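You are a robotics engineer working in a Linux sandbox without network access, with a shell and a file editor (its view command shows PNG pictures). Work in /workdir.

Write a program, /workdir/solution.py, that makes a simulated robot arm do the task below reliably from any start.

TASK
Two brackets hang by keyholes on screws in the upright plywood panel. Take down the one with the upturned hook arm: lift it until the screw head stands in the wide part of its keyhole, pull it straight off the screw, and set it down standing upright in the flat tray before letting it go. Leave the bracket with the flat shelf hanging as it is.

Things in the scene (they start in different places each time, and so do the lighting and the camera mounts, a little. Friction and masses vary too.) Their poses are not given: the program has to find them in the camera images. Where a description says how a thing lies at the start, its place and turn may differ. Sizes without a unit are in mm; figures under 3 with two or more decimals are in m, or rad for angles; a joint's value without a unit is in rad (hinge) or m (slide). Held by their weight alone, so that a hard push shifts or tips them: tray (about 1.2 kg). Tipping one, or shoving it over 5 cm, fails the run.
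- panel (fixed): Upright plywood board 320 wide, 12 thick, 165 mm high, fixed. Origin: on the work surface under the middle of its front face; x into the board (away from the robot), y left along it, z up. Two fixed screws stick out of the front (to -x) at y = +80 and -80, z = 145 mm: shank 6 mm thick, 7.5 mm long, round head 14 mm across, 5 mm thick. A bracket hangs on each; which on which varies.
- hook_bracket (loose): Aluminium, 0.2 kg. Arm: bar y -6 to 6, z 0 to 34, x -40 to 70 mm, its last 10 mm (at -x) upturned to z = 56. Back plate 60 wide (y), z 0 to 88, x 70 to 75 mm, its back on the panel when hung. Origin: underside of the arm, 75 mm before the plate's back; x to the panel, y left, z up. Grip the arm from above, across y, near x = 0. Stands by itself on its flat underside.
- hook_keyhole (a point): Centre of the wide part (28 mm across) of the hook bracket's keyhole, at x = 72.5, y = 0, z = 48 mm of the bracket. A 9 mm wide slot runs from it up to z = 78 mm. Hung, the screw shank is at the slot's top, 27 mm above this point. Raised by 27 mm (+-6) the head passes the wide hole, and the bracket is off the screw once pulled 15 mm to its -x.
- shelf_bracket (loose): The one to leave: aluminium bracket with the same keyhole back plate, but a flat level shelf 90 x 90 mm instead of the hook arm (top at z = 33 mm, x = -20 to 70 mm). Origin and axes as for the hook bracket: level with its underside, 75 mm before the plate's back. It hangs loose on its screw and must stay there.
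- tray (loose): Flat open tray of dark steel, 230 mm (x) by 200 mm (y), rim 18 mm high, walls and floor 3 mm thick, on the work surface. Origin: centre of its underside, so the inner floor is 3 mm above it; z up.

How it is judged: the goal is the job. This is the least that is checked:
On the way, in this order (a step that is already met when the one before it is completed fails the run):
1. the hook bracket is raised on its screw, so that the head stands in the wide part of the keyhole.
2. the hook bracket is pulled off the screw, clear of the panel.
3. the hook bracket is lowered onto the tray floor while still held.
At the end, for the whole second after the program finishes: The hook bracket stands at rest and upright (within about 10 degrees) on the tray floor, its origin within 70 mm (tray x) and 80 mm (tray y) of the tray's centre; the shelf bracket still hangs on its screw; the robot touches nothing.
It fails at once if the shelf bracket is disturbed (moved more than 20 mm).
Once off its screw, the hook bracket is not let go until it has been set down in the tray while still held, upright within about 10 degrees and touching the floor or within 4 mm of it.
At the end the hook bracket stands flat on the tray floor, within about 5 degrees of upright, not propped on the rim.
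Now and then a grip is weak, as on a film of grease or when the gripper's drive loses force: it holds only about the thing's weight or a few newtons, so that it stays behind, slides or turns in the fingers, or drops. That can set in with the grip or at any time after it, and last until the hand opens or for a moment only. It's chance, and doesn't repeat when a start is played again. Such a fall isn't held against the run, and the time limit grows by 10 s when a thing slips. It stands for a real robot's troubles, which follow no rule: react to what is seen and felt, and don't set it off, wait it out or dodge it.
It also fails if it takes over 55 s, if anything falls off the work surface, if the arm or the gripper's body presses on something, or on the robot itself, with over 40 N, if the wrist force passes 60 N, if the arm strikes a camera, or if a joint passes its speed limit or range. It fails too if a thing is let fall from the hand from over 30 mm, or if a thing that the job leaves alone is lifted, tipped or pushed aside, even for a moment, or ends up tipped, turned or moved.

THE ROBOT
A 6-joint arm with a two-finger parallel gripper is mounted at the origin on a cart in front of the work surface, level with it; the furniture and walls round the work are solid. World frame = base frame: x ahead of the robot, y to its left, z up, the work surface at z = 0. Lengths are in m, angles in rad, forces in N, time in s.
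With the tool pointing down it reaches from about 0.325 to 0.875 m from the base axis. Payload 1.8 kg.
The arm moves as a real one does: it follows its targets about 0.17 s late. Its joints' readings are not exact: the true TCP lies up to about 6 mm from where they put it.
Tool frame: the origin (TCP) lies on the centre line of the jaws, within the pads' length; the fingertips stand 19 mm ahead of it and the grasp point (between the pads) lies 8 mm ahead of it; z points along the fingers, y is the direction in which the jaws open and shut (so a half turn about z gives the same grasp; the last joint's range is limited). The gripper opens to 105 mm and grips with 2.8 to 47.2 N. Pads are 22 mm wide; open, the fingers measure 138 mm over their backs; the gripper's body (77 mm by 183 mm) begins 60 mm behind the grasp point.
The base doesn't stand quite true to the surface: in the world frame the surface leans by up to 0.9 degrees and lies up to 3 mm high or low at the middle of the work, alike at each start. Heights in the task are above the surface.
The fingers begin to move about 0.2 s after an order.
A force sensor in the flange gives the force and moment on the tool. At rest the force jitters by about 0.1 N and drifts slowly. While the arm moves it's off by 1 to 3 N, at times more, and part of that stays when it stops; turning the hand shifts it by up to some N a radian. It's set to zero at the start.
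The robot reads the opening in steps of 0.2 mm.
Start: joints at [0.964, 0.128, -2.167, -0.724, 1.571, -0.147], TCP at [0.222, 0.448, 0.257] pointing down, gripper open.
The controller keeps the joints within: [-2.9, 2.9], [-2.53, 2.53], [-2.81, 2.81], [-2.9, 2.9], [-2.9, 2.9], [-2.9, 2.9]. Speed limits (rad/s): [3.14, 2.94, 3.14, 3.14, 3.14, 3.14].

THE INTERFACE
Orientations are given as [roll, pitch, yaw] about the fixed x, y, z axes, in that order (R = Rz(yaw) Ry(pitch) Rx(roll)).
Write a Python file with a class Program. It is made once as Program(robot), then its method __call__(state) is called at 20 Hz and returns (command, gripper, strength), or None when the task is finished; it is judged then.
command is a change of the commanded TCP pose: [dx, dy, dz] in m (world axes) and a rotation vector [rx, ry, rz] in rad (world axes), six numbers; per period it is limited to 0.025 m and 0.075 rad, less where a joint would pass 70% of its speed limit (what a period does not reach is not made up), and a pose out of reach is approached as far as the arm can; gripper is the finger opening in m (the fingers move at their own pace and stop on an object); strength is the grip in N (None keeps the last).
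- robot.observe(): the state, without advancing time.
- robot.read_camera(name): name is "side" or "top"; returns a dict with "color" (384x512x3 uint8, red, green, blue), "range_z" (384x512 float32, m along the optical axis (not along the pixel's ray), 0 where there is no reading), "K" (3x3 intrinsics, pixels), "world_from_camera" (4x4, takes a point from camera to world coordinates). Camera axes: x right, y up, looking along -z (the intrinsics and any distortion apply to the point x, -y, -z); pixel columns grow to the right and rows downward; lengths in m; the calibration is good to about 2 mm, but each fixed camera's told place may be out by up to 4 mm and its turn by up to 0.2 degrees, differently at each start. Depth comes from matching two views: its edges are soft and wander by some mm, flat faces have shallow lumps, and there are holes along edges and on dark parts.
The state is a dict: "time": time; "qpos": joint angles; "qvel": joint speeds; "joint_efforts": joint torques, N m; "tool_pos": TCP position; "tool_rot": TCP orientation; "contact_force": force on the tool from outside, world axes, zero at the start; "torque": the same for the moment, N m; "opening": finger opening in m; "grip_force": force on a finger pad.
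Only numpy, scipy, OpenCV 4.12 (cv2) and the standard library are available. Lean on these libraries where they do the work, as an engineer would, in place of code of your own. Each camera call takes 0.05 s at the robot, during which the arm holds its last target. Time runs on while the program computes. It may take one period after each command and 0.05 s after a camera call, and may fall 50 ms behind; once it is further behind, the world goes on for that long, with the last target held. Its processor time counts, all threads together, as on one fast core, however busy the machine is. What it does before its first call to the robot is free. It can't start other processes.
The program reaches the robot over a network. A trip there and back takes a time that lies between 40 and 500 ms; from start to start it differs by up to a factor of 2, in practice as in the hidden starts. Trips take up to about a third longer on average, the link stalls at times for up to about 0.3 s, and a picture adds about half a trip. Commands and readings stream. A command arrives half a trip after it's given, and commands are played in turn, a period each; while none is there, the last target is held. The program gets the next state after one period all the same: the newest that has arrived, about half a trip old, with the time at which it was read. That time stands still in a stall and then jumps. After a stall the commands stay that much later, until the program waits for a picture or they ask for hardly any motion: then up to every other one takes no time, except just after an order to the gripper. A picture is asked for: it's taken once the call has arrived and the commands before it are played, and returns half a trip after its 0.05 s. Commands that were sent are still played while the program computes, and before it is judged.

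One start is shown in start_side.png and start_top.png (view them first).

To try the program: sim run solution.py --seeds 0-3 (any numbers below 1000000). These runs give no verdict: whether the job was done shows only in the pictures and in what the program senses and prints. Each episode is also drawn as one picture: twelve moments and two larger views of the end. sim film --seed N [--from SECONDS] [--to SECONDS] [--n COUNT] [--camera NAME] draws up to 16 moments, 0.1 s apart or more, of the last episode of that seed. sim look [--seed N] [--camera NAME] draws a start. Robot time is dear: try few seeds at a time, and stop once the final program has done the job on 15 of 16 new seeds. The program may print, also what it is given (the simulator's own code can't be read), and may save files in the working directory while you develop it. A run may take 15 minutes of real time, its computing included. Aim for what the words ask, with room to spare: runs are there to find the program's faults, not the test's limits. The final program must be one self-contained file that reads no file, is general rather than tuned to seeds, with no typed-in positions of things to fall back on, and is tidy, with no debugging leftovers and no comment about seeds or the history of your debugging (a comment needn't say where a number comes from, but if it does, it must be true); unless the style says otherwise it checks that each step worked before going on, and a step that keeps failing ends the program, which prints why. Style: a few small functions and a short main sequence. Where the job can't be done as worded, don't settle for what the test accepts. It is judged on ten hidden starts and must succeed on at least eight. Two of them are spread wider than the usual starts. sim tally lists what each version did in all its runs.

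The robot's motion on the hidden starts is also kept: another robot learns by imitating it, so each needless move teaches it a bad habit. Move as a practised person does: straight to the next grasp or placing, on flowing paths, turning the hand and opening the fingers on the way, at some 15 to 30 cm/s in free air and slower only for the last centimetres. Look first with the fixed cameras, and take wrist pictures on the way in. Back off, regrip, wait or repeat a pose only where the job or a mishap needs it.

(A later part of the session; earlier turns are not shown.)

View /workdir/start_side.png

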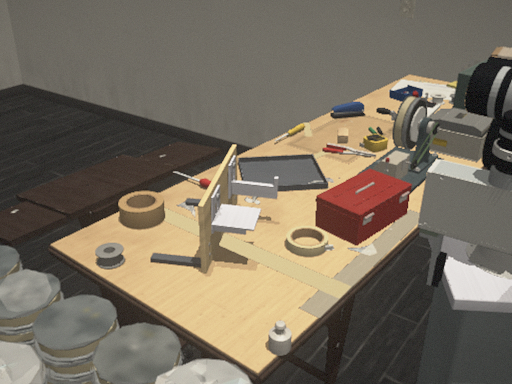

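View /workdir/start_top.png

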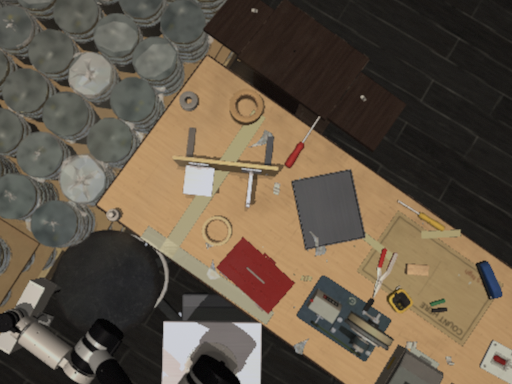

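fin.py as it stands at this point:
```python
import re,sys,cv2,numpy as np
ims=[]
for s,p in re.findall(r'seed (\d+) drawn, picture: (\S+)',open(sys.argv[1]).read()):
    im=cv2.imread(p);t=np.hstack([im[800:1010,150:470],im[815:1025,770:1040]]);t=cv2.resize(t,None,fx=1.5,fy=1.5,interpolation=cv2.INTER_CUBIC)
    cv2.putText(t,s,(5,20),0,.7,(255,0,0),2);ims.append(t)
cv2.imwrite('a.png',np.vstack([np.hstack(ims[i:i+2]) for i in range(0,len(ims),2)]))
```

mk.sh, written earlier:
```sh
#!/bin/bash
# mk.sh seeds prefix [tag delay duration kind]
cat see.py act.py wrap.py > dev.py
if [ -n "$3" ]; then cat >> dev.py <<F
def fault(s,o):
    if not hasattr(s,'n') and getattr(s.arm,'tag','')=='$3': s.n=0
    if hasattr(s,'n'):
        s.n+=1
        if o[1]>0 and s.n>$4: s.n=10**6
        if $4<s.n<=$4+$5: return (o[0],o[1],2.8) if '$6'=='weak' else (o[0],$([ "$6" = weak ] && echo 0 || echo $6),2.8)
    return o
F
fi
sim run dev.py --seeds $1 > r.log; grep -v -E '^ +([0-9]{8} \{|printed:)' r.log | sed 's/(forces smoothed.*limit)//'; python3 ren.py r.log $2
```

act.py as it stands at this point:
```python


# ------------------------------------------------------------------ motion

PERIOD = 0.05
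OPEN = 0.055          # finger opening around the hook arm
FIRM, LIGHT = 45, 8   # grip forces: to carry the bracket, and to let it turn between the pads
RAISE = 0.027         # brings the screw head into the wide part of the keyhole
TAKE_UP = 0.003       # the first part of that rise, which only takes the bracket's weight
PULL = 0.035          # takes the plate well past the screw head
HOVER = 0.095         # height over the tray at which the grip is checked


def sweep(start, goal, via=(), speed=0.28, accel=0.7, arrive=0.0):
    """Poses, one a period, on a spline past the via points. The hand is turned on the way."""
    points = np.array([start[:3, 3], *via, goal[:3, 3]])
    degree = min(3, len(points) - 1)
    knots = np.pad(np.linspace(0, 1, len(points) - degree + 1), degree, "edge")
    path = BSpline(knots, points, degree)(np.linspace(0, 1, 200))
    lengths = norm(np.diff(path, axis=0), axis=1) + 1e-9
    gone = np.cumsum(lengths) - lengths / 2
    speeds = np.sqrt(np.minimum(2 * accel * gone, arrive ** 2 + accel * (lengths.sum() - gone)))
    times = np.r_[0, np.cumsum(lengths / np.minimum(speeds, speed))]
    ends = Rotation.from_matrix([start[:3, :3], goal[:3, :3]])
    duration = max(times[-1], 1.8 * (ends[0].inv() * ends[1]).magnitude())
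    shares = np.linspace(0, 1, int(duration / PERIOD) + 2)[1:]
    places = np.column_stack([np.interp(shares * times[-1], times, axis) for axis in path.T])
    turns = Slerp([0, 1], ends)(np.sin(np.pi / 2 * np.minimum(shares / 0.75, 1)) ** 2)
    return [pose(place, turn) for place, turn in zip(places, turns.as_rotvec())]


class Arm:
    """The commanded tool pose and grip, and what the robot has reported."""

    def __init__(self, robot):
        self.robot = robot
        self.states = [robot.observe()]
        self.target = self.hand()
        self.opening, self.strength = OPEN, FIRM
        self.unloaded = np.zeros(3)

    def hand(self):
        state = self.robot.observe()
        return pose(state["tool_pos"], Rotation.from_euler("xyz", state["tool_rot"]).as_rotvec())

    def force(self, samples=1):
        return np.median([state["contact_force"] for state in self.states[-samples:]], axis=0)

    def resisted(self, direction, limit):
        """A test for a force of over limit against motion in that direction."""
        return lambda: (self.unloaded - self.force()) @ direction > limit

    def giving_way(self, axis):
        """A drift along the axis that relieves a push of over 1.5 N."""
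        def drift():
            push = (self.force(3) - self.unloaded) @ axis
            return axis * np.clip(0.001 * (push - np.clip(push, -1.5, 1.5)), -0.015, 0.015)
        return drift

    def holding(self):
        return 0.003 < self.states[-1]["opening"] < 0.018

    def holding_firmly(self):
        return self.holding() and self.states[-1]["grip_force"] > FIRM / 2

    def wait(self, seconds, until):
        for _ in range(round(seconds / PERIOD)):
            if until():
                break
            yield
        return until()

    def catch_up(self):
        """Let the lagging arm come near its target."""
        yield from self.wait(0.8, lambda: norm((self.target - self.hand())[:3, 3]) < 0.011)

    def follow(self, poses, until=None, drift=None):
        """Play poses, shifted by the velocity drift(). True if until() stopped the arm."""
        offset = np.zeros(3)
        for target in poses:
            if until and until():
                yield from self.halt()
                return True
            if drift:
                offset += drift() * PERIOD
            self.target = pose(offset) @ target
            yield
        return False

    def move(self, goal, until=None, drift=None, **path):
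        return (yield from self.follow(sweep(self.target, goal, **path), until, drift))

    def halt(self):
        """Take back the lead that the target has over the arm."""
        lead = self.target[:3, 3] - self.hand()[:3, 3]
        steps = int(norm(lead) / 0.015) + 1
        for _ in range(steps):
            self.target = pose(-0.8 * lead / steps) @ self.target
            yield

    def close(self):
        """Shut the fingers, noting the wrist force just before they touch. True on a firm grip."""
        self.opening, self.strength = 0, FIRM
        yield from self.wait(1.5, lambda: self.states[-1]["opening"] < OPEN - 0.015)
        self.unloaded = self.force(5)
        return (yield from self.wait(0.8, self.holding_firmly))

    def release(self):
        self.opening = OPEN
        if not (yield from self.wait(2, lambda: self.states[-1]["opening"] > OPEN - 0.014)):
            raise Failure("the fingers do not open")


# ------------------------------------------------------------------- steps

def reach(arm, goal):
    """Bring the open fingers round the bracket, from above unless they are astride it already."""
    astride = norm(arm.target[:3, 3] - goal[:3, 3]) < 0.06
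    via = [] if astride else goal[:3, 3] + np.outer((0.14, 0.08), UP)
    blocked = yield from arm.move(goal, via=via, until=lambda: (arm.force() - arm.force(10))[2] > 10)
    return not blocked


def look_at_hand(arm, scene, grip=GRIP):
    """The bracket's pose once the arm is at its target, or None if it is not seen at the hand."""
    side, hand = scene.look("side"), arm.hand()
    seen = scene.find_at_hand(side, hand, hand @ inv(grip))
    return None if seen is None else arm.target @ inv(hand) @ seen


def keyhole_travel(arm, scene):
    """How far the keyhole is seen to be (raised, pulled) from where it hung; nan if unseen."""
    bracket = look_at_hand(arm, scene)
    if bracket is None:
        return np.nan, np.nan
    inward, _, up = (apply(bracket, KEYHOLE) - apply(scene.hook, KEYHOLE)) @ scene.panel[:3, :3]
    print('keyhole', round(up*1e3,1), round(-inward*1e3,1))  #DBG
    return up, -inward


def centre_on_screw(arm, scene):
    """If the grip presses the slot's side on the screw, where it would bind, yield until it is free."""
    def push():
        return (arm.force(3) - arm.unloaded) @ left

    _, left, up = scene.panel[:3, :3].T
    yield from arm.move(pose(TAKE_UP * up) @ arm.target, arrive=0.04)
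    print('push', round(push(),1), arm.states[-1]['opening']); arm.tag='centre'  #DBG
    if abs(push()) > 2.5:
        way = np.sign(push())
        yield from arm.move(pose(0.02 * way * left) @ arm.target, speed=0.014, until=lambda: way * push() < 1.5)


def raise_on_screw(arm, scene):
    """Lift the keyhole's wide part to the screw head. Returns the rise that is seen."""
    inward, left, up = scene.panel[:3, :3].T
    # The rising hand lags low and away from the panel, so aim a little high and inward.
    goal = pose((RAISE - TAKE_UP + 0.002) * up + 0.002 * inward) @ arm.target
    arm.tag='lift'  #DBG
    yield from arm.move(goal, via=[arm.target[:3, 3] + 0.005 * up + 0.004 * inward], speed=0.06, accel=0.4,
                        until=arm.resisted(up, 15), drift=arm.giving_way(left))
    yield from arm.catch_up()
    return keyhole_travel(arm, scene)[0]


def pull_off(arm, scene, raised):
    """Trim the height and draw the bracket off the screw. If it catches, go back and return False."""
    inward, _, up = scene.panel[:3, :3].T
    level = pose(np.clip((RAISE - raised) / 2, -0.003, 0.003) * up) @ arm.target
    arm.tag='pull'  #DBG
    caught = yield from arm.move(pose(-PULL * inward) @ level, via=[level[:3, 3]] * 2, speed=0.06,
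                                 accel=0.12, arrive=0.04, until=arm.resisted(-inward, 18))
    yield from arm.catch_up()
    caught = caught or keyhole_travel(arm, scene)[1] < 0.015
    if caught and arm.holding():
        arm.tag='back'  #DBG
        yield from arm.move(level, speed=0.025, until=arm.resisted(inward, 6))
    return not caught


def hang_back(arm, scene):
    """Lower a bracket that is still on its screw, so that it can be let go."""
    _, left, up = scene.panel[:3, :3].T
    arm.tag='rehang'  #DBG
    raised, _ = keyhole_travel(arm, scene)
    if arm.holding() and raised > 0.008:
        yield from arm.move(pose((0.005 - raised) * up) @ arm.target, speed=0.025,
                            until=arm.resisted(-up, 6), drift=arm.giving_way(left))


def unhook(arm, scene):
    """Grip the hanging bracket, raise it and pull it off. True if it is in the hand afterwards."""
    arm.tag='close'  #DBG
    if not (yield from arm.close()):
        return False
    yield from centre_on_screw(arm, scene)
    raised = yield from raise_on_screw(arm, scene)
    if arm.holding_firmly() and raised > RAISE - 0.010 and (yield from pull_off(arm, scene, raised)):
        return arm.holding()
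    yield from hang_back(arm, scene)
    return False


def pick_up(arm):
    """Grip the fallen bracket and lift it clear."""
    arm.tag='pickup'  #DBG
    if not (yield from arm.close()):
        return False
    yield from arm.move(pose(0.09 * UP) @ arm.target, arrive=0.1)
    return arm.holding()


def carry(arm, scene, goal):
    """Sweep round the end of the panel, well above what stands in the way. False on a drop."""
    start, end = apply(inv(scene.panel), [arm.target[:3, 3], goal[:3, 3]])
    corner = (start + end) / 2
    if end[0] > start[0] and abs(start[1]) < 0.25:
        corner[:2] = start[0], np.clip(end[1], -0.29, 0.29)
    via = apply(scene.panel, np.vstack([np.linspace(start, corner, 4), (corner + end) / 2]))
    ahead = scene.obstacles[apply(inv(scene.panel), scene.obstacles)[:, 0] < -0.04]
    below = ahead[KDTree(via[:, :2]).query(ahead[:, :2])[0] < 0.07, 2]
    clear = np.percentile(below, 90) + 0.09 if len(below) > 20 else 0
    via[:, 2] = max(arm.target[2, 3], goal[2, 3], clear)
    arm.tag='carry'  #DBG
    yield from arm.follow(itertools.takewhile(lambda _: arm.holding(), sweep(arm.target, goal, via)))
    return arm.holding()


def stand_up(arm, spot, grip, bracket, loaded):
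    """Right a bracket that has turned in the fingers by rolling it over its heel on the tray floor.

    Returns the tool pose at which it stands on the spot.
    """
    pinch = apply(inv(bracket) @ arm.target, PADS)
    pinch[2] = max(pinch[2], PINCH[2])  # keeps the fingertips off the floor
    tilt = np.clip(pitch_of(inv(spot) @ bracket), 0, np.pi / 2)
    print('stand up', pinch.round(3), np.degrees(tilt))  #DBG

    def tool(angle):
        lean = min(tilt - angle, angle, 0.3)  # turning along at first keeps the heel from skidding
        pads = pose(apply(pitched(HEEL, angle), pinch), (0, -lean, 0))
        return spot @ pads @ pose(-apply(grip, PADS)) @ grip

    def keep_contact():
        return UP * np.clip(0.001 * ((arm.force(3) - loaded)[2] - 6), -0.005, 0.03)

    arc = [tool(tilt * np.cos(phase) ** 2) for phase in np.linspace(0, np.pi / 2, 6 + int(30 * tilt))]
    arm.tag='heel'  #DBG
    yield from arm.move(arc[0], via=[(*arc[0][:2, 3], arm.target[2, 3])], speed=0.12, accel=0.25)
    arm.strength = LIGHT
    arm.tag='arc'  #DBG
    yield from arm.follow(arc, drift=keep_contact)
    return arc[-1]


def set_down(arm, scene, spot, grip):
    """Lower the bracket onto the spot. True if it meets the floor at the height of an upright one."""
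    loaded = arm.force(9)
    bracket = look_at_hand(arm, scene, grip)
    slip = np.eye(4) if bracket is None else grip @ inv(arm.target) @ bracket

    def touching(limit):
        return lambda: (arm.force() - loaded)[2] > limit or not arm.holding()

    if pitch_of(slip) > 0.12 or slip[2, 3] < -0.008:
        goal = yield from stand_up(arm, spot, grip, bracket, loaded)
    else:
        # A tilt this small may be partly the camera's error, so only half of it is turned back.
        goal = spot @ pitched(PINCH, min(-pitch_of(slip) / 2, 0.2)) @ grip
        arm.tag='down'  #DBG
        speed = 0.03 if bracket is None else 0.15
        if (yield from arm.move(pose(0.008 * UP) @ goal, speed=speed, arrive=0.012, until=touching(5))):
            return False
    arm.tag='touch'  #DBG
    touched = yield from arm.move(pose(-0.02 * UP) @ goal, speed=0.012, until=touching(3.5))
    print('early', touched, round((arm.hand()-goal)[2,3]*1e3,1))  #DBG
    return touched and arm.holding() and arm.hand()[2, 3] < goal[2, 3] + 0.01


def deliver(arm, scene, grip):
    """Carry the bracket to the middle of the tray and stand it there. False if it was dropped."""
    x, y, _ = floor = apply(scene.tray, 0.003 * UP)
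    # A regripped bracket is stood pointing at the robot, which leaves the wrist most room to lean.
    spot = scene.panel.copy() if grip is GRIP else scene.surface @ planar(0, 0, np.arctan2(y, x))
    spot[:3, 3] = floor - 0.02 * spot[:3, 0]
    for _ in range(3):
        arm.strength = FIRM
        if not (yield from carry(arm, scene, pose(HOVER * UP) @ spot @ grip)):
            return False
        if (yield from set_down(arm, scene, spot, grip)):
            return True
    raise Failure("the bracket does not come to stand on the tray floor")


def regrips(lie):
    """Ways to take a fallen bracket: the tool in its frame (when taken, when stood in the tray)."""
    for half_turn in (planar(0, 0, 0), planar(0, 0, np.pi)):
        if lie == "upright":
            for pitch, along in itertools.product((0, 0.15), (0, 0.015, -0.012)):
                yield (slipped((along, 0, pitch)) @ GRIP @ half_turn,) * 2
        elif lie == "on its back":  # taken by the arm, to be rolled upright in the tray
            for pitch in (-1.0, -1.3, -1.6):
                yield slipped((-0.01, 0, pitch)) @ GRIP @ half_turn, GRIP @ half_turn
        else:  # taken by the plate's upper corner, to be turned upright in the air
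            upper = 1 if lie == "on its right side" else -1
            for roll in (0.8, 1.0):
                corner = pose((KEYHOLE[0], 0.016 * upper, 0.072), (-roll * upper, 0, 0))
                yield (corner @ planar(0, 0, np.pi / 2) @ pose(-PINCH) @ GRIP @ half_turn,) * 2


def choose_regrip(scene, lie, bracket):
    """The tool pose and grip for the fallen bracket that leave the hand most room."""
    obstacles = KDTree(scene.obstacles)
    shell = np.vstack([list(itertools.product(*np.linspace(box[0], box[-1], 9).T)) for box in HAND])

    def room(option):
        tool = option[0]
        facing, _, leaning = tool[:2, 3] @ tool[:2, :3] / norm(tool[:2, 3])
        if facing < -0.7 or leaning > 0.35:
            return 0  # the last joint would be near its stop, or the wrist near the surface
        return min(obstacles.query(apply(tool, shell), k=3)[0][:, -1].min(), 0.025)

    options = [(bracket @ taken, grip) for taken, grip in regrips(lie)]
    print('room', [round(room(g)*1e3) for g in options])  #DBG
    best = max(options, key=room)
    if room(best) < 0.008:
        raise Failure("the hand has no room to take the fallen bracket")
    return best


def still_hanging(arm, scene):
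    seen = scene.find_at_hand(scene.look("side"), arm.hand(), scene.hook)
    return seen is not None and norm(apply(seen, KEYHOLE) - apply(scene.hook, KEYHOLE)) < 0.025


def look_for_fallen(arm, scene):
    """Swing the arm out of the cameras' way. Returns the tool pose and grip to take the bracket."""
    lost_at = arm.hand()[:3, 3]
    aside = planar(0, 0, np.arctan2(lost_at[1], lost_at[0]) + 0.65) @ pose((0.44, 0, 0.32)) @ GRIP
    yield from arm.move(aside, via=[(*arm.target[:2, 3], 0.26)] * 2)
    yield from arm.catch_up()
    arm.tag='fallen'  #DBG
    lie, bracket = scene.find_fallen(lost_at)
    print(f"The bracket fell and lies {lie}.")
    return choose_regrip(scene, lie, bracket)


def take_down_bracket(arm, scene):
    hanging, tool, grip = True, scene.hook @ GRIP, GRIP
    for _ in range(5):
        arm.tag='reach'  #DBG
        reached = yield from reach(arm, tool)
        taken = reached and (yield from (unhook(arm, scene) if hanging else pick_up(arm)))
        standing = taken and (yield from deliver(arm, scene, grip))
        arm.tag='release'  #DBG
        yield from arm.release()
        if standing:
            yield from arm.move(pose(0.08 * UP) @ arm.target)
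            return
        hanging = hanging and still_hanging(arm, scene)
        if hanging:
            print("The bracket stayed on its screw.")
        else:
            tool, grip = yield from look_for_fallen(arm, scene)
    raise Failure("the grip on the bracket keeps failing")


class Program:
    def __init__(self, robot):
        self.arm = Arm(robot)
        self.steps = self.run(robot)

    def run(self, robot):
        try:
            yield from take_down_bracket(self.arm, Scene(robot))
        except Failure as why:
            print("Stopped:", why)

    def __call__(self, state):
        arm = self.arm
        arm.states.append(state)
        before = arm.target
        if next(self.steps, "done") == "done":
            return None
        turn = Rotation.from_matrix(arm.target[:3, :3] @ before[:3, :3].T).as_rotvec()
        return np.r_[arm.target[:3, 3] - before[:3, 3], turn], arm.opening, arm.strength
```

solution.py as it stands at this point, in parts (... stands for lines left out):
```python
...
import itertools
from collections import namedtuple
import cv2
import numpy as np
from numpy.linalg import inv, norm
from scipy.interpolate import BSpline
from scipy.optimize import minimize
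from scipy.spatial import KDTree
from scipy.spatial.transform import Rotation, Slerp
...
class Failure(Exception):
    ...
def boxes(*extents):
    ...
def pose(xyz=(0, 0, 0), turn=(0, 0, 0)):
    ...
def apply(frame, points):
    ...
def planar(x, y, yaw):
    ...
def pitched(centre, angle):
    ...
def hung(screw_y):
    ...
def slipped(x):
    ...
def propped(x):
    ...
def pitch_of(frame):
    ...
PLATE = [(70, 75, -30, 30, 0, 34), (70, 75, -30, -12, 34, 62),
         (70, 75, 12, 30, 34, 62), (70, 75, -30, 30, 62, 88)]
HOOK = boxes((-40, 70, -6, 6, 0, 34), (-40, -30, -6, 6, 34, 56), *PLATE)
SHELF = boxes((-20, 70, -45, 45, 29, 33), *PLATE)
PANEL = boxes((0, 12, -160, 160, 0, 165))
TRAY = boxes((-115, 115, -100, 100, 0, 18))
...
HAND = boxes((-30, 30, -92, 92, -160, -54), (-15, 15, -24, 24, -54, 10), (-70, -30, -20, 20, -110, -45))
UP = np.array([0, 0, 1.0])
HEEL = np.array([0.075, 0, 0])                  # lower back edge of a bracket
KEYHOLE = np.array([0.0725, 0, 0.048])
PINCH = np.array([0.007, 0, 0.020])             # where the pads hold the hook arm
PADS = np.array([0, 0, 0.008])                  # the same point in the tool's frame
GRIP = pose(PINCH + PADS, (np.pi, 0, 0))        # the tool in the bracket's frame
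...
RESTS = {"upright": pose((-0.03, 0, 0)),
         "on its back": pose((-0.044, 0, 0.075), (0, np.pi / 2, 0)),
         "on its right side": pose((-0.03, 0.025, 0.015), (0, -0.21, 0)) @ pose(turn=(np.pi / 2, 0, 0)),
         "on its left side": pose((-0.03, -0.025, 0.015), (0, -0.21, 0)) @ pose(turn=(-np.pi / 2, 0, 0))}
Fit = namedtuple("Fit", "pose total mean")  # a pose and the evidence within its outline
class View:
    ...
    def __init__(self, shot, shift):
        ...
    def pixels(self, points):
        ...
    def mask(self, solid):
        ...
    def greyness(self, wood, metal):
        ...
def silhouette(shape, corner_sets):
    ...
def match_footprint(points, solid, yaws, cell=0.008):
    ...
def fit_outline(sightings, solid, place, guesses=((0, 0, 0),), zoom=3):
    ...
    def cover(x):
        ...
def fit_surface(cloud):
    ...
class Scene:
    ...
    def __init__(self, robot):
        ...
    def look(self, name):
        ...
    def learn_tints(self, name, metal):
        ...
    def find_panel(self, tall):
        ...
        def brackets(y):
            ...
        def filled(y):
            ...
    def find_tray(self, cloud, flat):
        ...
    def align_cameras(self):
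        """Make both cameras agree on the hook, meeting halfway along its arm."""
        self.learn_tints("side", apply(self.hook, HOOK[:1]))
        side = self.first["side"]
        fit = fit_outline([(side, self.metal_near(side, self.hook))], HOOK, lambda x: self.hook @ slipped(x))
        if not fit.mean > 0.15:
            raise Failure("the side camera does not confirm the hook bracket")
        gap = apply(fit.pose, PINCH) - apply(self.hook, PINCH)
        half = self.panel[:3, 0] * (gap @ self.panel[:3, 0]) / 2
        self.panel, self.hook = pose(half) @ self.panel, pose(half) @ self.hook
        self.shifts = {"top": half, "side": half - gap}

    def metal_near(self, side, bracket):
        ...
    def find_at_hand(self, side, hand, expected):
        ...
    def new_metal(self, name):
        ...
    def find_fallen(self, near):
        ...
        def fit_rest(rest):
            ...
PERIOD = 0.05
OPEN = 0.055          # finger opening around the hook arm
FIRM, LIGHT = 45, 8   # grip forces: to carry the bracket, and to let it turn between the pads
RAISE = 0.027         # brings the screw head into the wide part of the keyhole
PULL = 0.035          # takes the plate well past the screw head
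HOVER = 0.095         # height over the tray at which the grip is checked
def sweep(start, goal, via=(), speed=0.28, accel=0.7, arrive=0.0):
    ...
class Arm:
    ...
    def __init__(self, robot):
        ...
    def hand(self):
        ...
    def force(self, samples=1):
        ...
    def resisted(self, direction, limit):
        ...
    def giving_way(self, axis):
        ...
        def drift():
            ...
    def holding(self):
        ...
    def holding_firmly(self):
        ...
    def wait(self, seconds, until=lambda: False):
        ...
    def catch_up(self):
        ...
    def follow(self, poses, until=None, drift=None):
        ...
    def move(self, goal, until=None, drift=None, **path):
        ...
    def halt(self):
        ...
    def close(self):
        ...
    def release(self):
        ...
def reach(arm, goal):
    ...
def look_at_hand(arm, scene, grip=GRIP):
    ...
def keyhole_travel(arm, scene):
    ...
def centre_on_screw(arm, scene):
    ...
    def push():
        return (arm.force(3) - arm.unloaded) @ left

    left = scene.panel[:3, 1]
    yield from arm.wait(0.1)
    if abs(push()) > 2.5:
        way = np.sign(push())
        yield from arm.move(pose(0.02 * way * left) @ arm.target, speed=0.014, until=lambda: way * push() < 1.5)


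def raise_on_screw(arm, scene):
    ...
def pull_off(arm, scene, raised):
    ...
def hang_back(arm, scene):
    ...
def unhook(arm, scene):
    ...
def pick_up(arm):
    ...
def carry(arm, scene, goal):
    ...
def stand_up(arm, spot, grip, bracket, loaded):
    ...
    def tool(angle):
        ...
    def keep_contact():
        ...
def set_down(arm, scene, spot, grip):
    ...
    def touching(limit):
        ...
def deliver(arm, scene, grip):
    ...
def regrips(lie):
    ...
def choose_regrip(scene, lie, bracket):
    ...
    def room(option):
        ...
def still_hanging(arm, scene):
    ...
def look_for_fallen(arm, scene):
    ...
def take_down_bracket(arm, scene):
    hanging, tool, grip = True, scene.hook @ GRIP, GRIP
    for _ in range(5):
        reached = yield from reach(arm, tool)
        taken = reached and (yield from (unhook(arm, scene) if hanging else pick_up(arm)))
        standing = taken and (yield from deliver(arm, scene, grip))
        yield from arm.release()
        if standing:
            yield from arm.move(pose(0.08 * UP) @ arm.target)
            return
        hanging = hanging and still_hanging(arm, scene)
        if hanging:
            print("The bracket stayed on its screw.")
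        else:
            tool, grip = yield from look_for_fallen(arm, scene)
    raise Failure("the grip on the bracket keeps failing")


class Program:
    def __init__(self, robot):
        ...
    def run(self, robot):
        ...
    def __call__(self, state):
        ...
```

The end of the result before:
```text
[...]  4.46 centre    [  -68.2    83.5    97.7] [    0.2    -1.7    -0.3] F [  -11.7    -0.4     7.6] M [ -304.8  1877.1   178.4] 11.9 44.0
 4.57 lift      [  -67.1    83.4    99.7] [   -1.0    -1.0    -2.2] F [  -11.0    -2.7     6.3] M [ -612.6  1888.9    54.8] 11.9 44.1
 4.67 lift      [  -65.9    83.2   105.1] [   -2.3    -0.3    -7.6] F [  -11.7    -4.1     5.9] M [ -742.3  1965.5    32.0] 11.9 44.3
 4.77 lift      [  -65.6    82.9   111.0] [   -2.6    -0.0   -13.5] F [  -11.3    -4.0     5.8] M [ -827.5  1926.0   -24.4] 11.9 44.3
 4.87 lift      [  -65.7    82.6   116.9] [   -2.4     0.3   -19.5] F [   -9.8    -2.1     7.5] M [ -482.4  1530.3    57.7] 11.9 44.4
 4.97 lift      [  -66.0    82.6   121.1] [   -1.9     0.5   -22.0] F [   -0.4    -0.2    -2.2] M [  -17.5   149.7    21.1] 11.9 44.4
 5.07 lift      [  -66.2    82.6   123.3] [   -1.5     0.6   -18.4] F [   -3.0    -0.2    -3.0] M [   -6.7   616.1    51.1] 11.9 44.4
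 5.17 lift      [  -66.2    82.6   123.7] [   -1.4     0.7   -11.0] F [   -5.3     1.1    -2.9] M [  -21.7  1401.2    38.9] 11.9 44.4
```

```bash
cd /workdir; python3 - <<'E'
def rep(s,a,b):
    assert a in s,a
    return s.replace(a,b)
s=open('see.py').read()
s=rep(s,'''        half = self.panel[:3, 0] * (gap @ self.panel[:3, 0]) / 2
        self.panel, self.hook = pose(half) @ self.panel, pose(half) @ self.hook
        self.shifts = {"top": half, "side": half - gap}
''','''        self.shifts["side"] = -gap
        self.correct(self.panel[:3, 0] * (gap @ self.panel[:3, 0]) / 2)

    def correct(self, offset):
        """The panel is this far from where it was seen: shift it, and the cameras with it."""
        self.panel, self.hook = pose(offset) @ self.panel, pose(offset) @ self.hook
        self.shifts = {name: shift + offset for name, shift in self.shifts.items()}
''')
open('see.py','w').write(s)
s=open('act.py').read()
s=rep(s,"until=lambda: way * push() < 1.5)\n","until=lambda: way * push() < 1.5)\n        scene.correct(left * ((arm.target - scene.hook)[:3, 3] @ left))\n")
s=rep(s,"pose((RAISE - TAKE_UP + 0.002) * up + 0.002 * inward) @ arm.target","pose((RAISE + 0.003) * up + 0.002 * inward) @ scene.hook @ GRIP")
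s=rep(s,"TAKE_UP = 0.003       # the first part of that rise, which only takes the bracket's weight\n","")
s=rep(s,"pose(TAKE_UP * up) @ arm.target, arrive=0.04)","pose(0.003 * up) @ arm.target, arrive=0.04)  # take its weight")
s=rep(s,'''            print("The bracket stayed on its screw.")
''','''            print("The bracket stayed on its screw.")
            tool = scene.hook @ GRIP
''')
open('act.py','w').write(s)
E
./mk.sh 103 h | grep -E 'seed.*ran|stopped|peaks|push|keyhole|early|The|Stop'
cat see.py act.py | grep -v '#DBG' > solution.py
sim run solution.py --seeds 300-307 > f3.log; grep -v drawn f3.log| sed 's/(forces smoothed.*limit)//'; python3 fin.py f3.log
```

View /workdir/a.png

```text
seed 103: ran (14.22 s, 0.33 s of it while the program computed)
  peaks : {'wrist_N': 11.55, 'joint_speed': 0.28}
    push -6.2 0.012663
    keyhole 20.0 0.3
    keyhole 26.0 31.7
    early True 1.5
seed 300: ran (16.88 s, 0.35 s of it while the program computed)
  peaks : {'wrist_N': 14.48, 'joint_speed': 0.18}
  printed:
    The bracket stayed on its screw.
seed 301: ran (14.08 s, 0.13 s of it while the program computed)
  peaks : {'wrist_N': 12.0, 'joint_speed': 0.21}
seed 302: ran (14.62 s, 0.22 s of it while the program computed)
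  peaks : {'wrist_N': 11.68, 'joint_speed': 0.24}
seed 303: ran (12.85 s, 0.13 s of it while the program computed)
  peaks : {'wrist_N': 15.15, 'joint_speed': 0.22}
seed 304: ran (14.06 s, 0.17 s of it while the program computed)
  peaks : {'wrist_N': 13.33, 'joint_speed': 0.19}
seed 305: ran (13.1 s, 0.23 s of it while the program computed)
  peaks : {'wrist_N': 19.97, 'joint_speed': 0.22}
seed 306: ran (13.31 s, 0.12 s of it while the program computed)
  peaks : {'wrist_N': 13.01, 'joint_speed': 0.2}
seed 307: ran (13.24 s, 0.14 s of it while the program computed)
  peaks : {'wrist_N': 21.77, 'joint_speed': 0.21}
8 run
```

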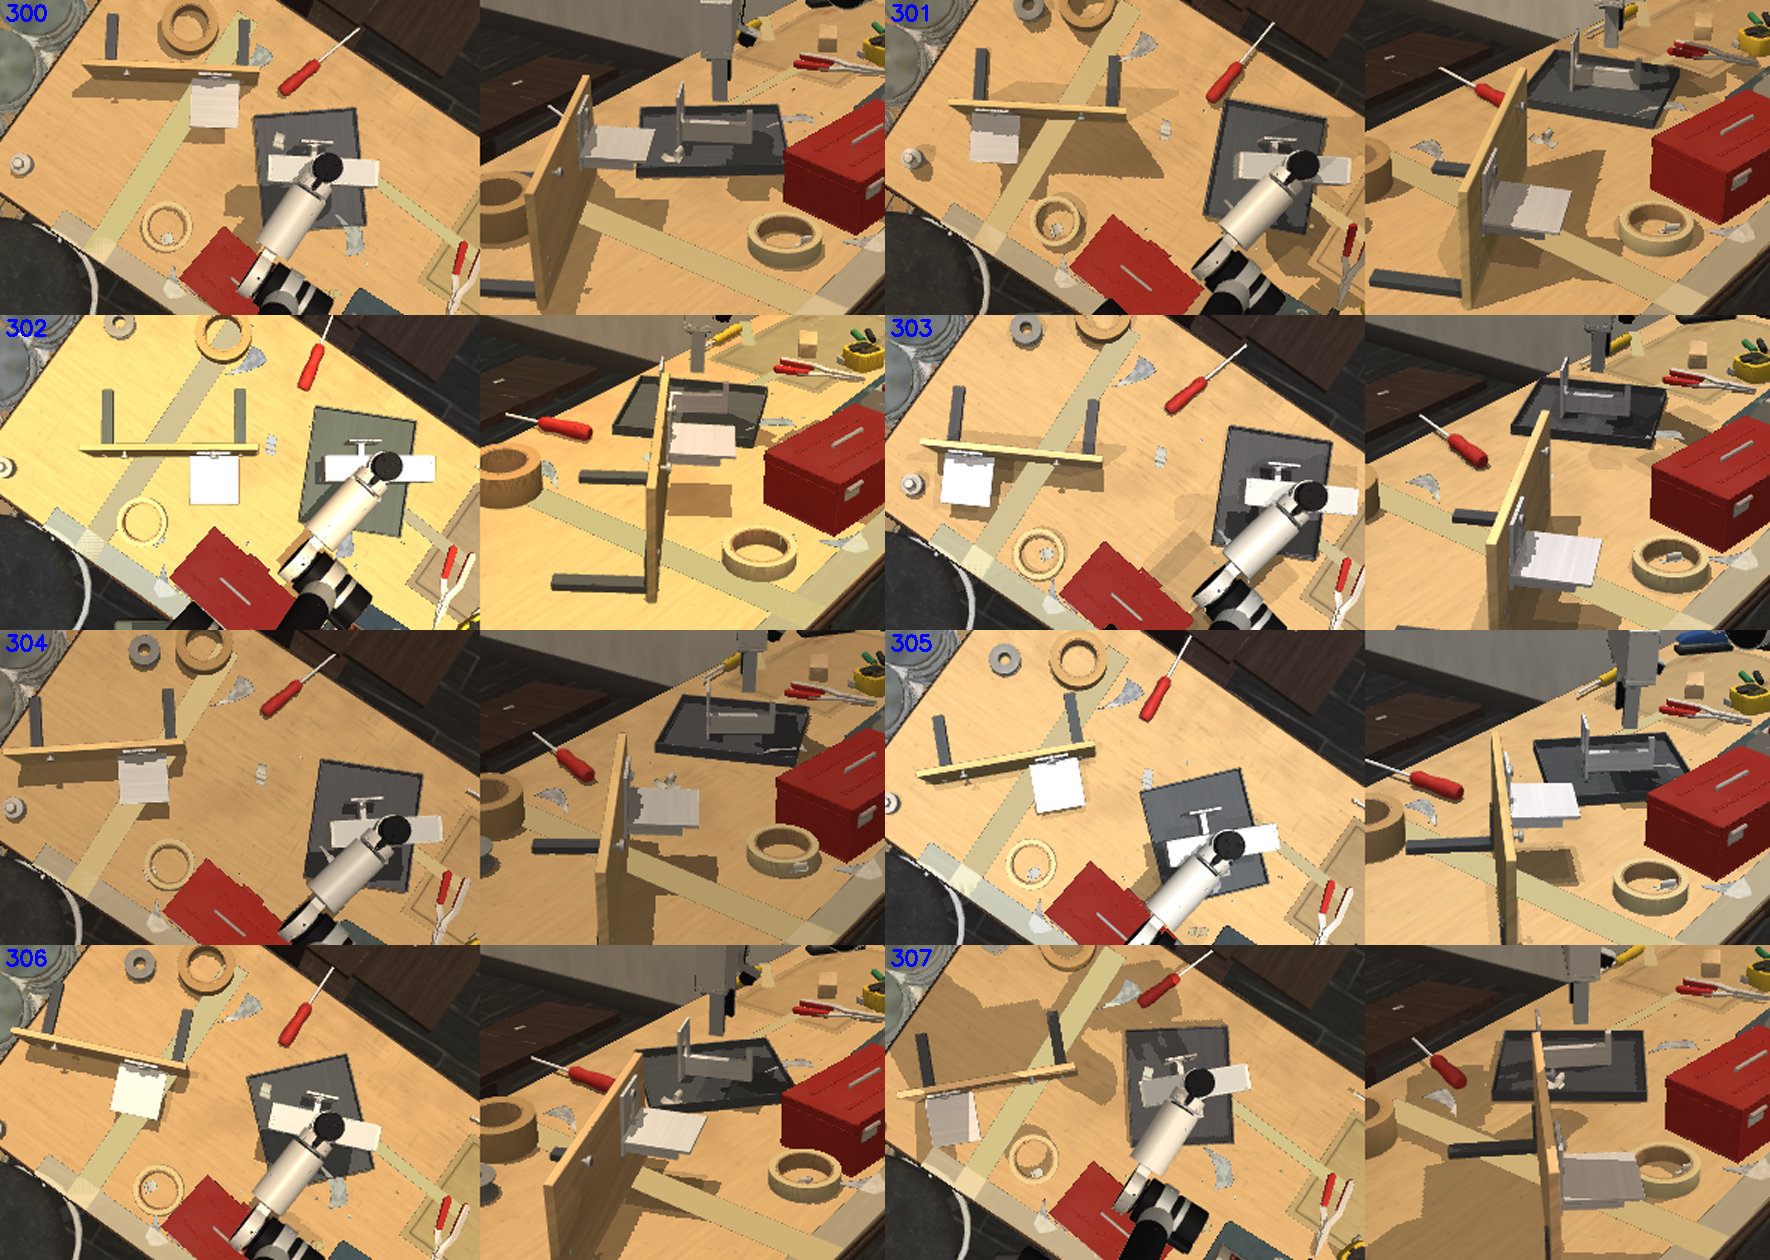

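```bash
cd /workdir; sim run solution.py --seeds 308-315 > f4.log; grep -v drawn f4.log| sed 's/(forces smoothed.*limit)//'; python3 fin.py f4.log; p=$(sim film --seed 300 --from 3.6 --to 10.2 --n 12 --camera side | grep -o '/workdir.*png'); cp $p b.png; sim tally | tail -8; grep -n -i -E 'dbg|seed|tag|pickle|open\(' solution.py; wc -l solution.py
```

View /workdir/a.png

View /workdir/b.png

```text
seed 308: ran (16.27 s, 0.12 s of it while the program computed)
  peaks : {'wrist_N': 10.69, 'joint_speed': 0.22}
  printed:
    The bracket stayed on its screw.
seed 309: ran (12.63 s, 0.13 s of it while the program computed)
  peaks : {'wrist_N': 11.56, 'joint_speed': 0.23}
seed 310: ran (13.27 s, 0.26 s of it while the program computed)
  peaks : {'wrist_N': 11.52, 'joint_speed': 0.23}
seed 311: ran (12.8 s, 0.17 s of it while the program computed)
  peaks : {'wrist_N': 15.19, 'joint_speed': 0.19}
seed 312: ran (13.0 s, 0.22 s of it while the program computed)
  peaks : {'wrist_N': 12.21, 'joint_speed': 0.25}
seed 313: ran (13.97 s, 0.2 s of it while the program computed)
  peaks : {'wrist_N': 9.62, 'joint_speed': 0.23}
seed 314: ran (13.13 s, 0.24 s of it while the program computed)
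  peaks : {'wrist_N': 11.86, 'joint_speed': 0.18}
seed 315: ran (13.12 s, 0.21 s of it while the program computed)
  peaks : {'wrist_N': 14.25, 'joint_speed': 0.19}
8 run
version 19, solution.py: 8 runs, on seeds 100-107; peak wrist force 38 N, highest fall 7 mm, largest shift of a thing to be left alone 0 mm
version 20, dev.py: 1 runs, on seeds 103; peak wrist force 38 N, highest fall 7 mm, largest shift of a thing to be left alone 0 mm
version 21, dev.py: 3 runs, on seeds 10,18,103; peak wrist force 16 N, highest fall 0 mm, largest shift of a thing to be left alone 0 mm
version 22, solution.py: 8 runs, on seeds 200-207; peak wrist force 34 N, highest fall 0 mm, largest shift of a thing to be left alone 0 mm
version 23, dev.py: 2 runs, on seeds 200,204; peak wrist force 33 N, highest fall 0 mm, largest shift of a thing to be left alone 0 mm
version 24, dev.py: 3 runs, on seeds 10,103,200; peak wrist force 15 N, highest fall 4 mm, largest shift of a thing to be left alone 0 mm
version 25, dev.py: 1 runs, on seeds 103; peak wrist force 12 N, highest fall 0 mm, largest shift of a thing to be left alone 0 mm
version 26, solution.py as it stands: 16 runs, on seeds 300-315; peak wrist force 22 N, highest fall 4 mm, largest shift of a thing to be left alone 0 mm
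678 solution.py
```

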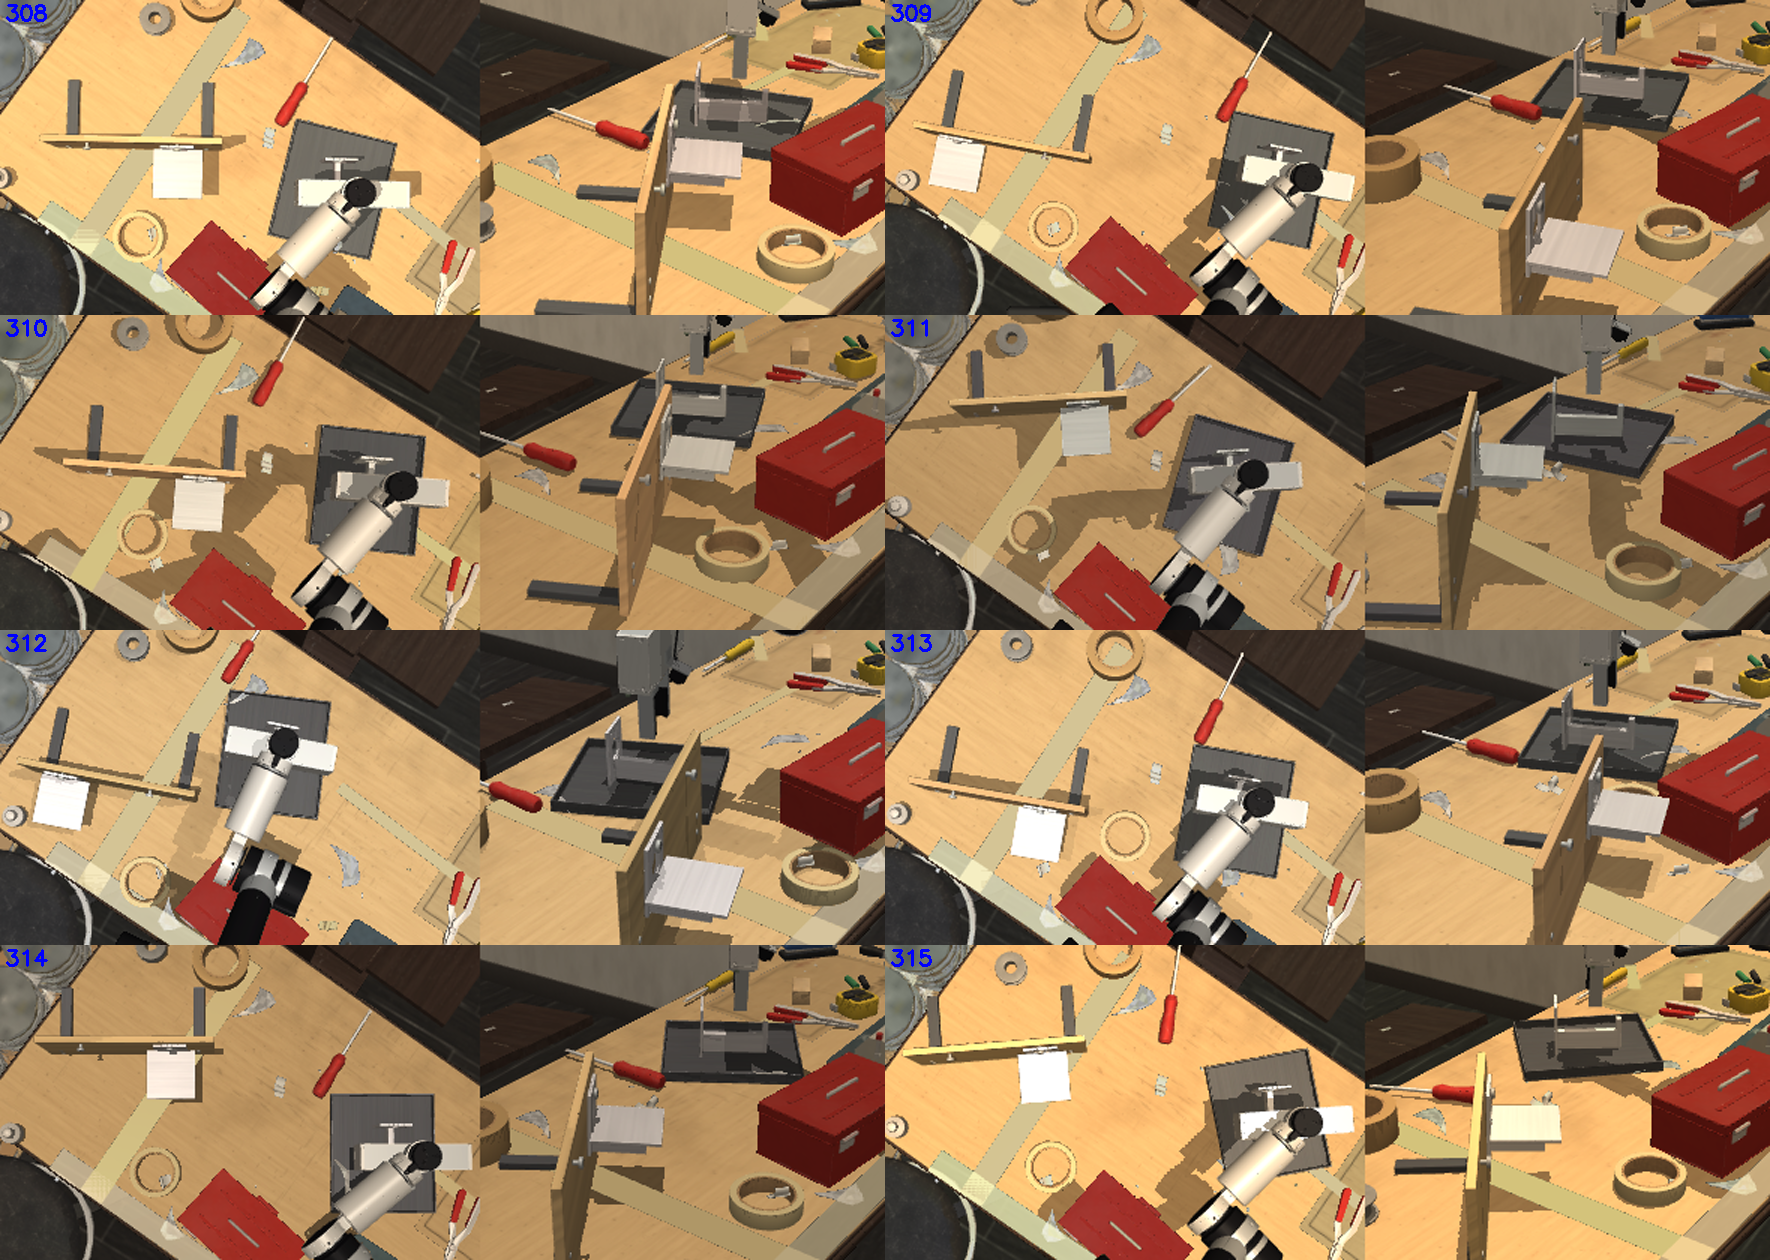

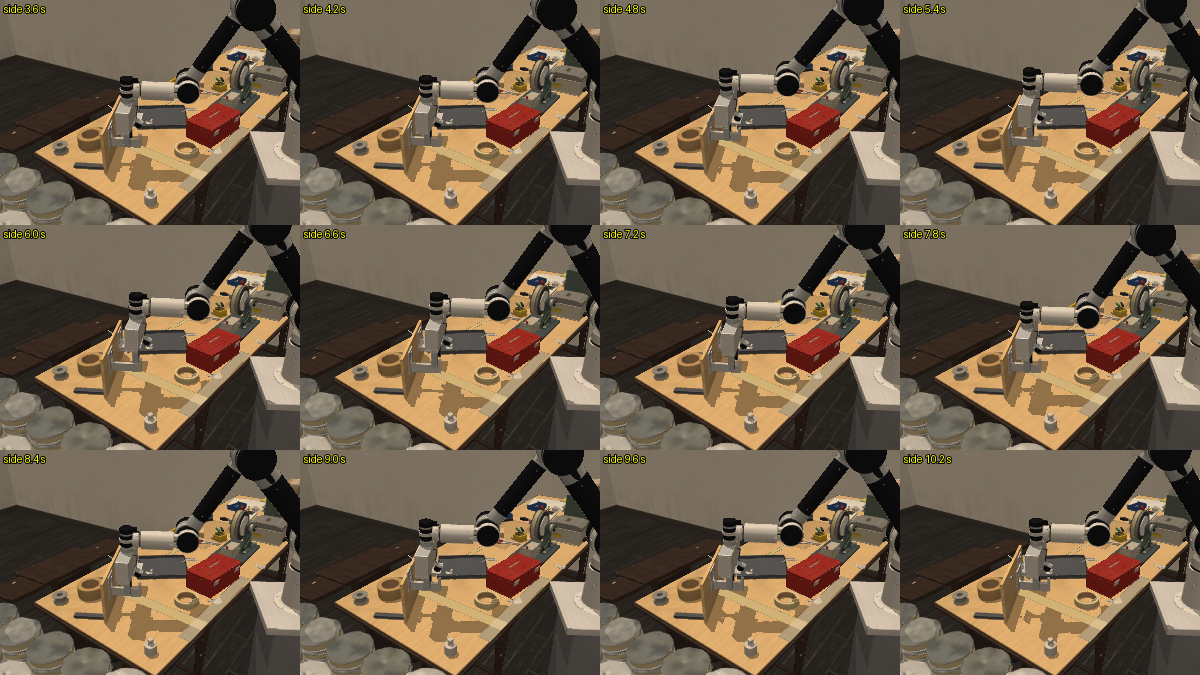

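```bash
cd /workdir; p=$(sim film --seed 308 --from 3.6 --to 7.1 --n 8 --camera side | grep -o '/workdir.*png'); python3 -c "
import cv2;cv2.imwrite('b.png',cv2.resize(cv2.imread('$p'),None,fx=1.6,fy=1.6,interpolation=cv2.INTER_CUBIC))"; sim tally
```

View /workdir/b.png

```text
versions 1-14: 38 runs
version 15, dev.py: 1 runs, on seeds 19; peak wrist force 14 N, highest fall 39 mm, largest shift of a thing to be left alone 0 mm
version 16, dev.py: 1 runs, on seeds 16; peak wrist force 17 N, highest fall 6 mm, largest shift of a thing to be left alone 0 mm
version 17, dev.py: 1 runs, on seeds 10; peak wrist force 14 N, highest fall 125 mm, largest shift of a thing to be left alone 0 mm
version 18, dev.py: 1 runs, on seeds 21; peak wrist force 12 N, highest fall 127 mm, largest shift of a thing to be left alone 0 mm
version 19, solution.py: 8 runs, on seeds 100-107; peak wrist force 38 N, highest fall 7 mm, largest shift of a thing to be left alone 0 mm
version 20, dev.py: 1 runs, on seeds 103; peak wrist force 38 N, highest fall 7 mm, largest shift of a thing to be left alone 0 mm
version 21, dev.py: 3 runs, on seeds 10,18,103; peak wrist force 16 N, highest fall 0 mm, largest shift of a thing to be left alone 0 mm
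version 22, solution.py: 8 runs, on seeds 200-207; peak wrist force 34 N, highest fall 0 mm, largest shift of a thing to be left alone 0 mm
version 23, dev.py: 2 runs, on seeds 200,204; peak wrist force 33 N, highest fall 0 mm, largest shift of a thing to be left alone 0 mm
version 24, dev.py: 3 runs, on seeds 10,103,200; peak wrist force 15 N, highest fall 4 mm, largest shift of a thing to be left alone 0 mm
version 25, dev.py: 1 runs, on seeds 103; peak wrist force 12 N, highest fall 0 mm, largest shift of a thing to be left alone 0 mm
version 26, solution.py as it stands: 16 runs, on seeds 300-315; peak wrist force 22 N, highest fall 4 mm, largest shift of a thing to be left alone 0 mm
```

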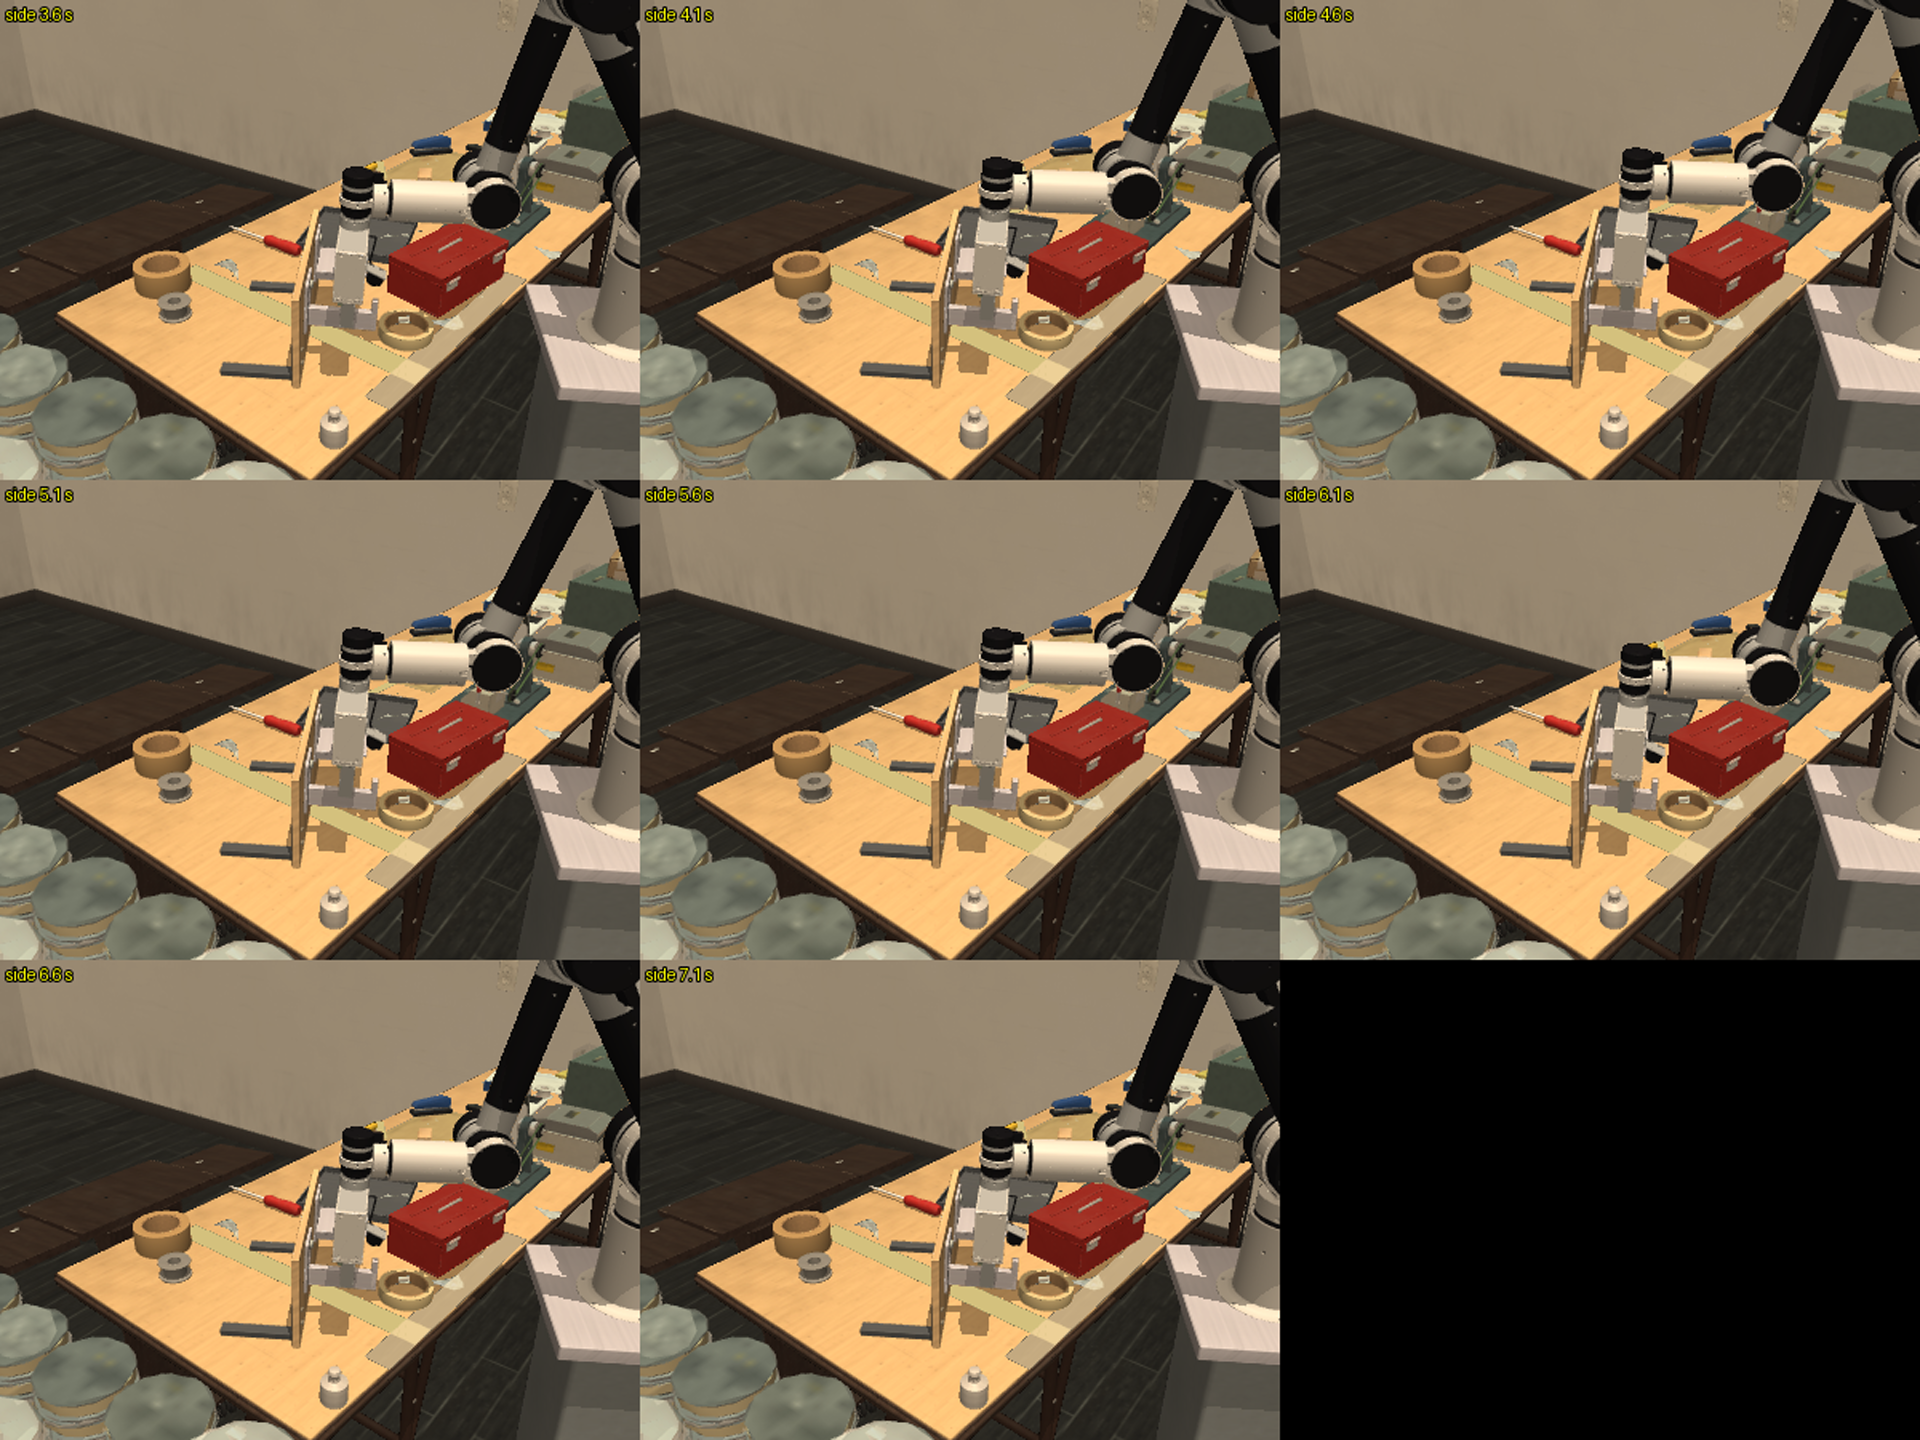

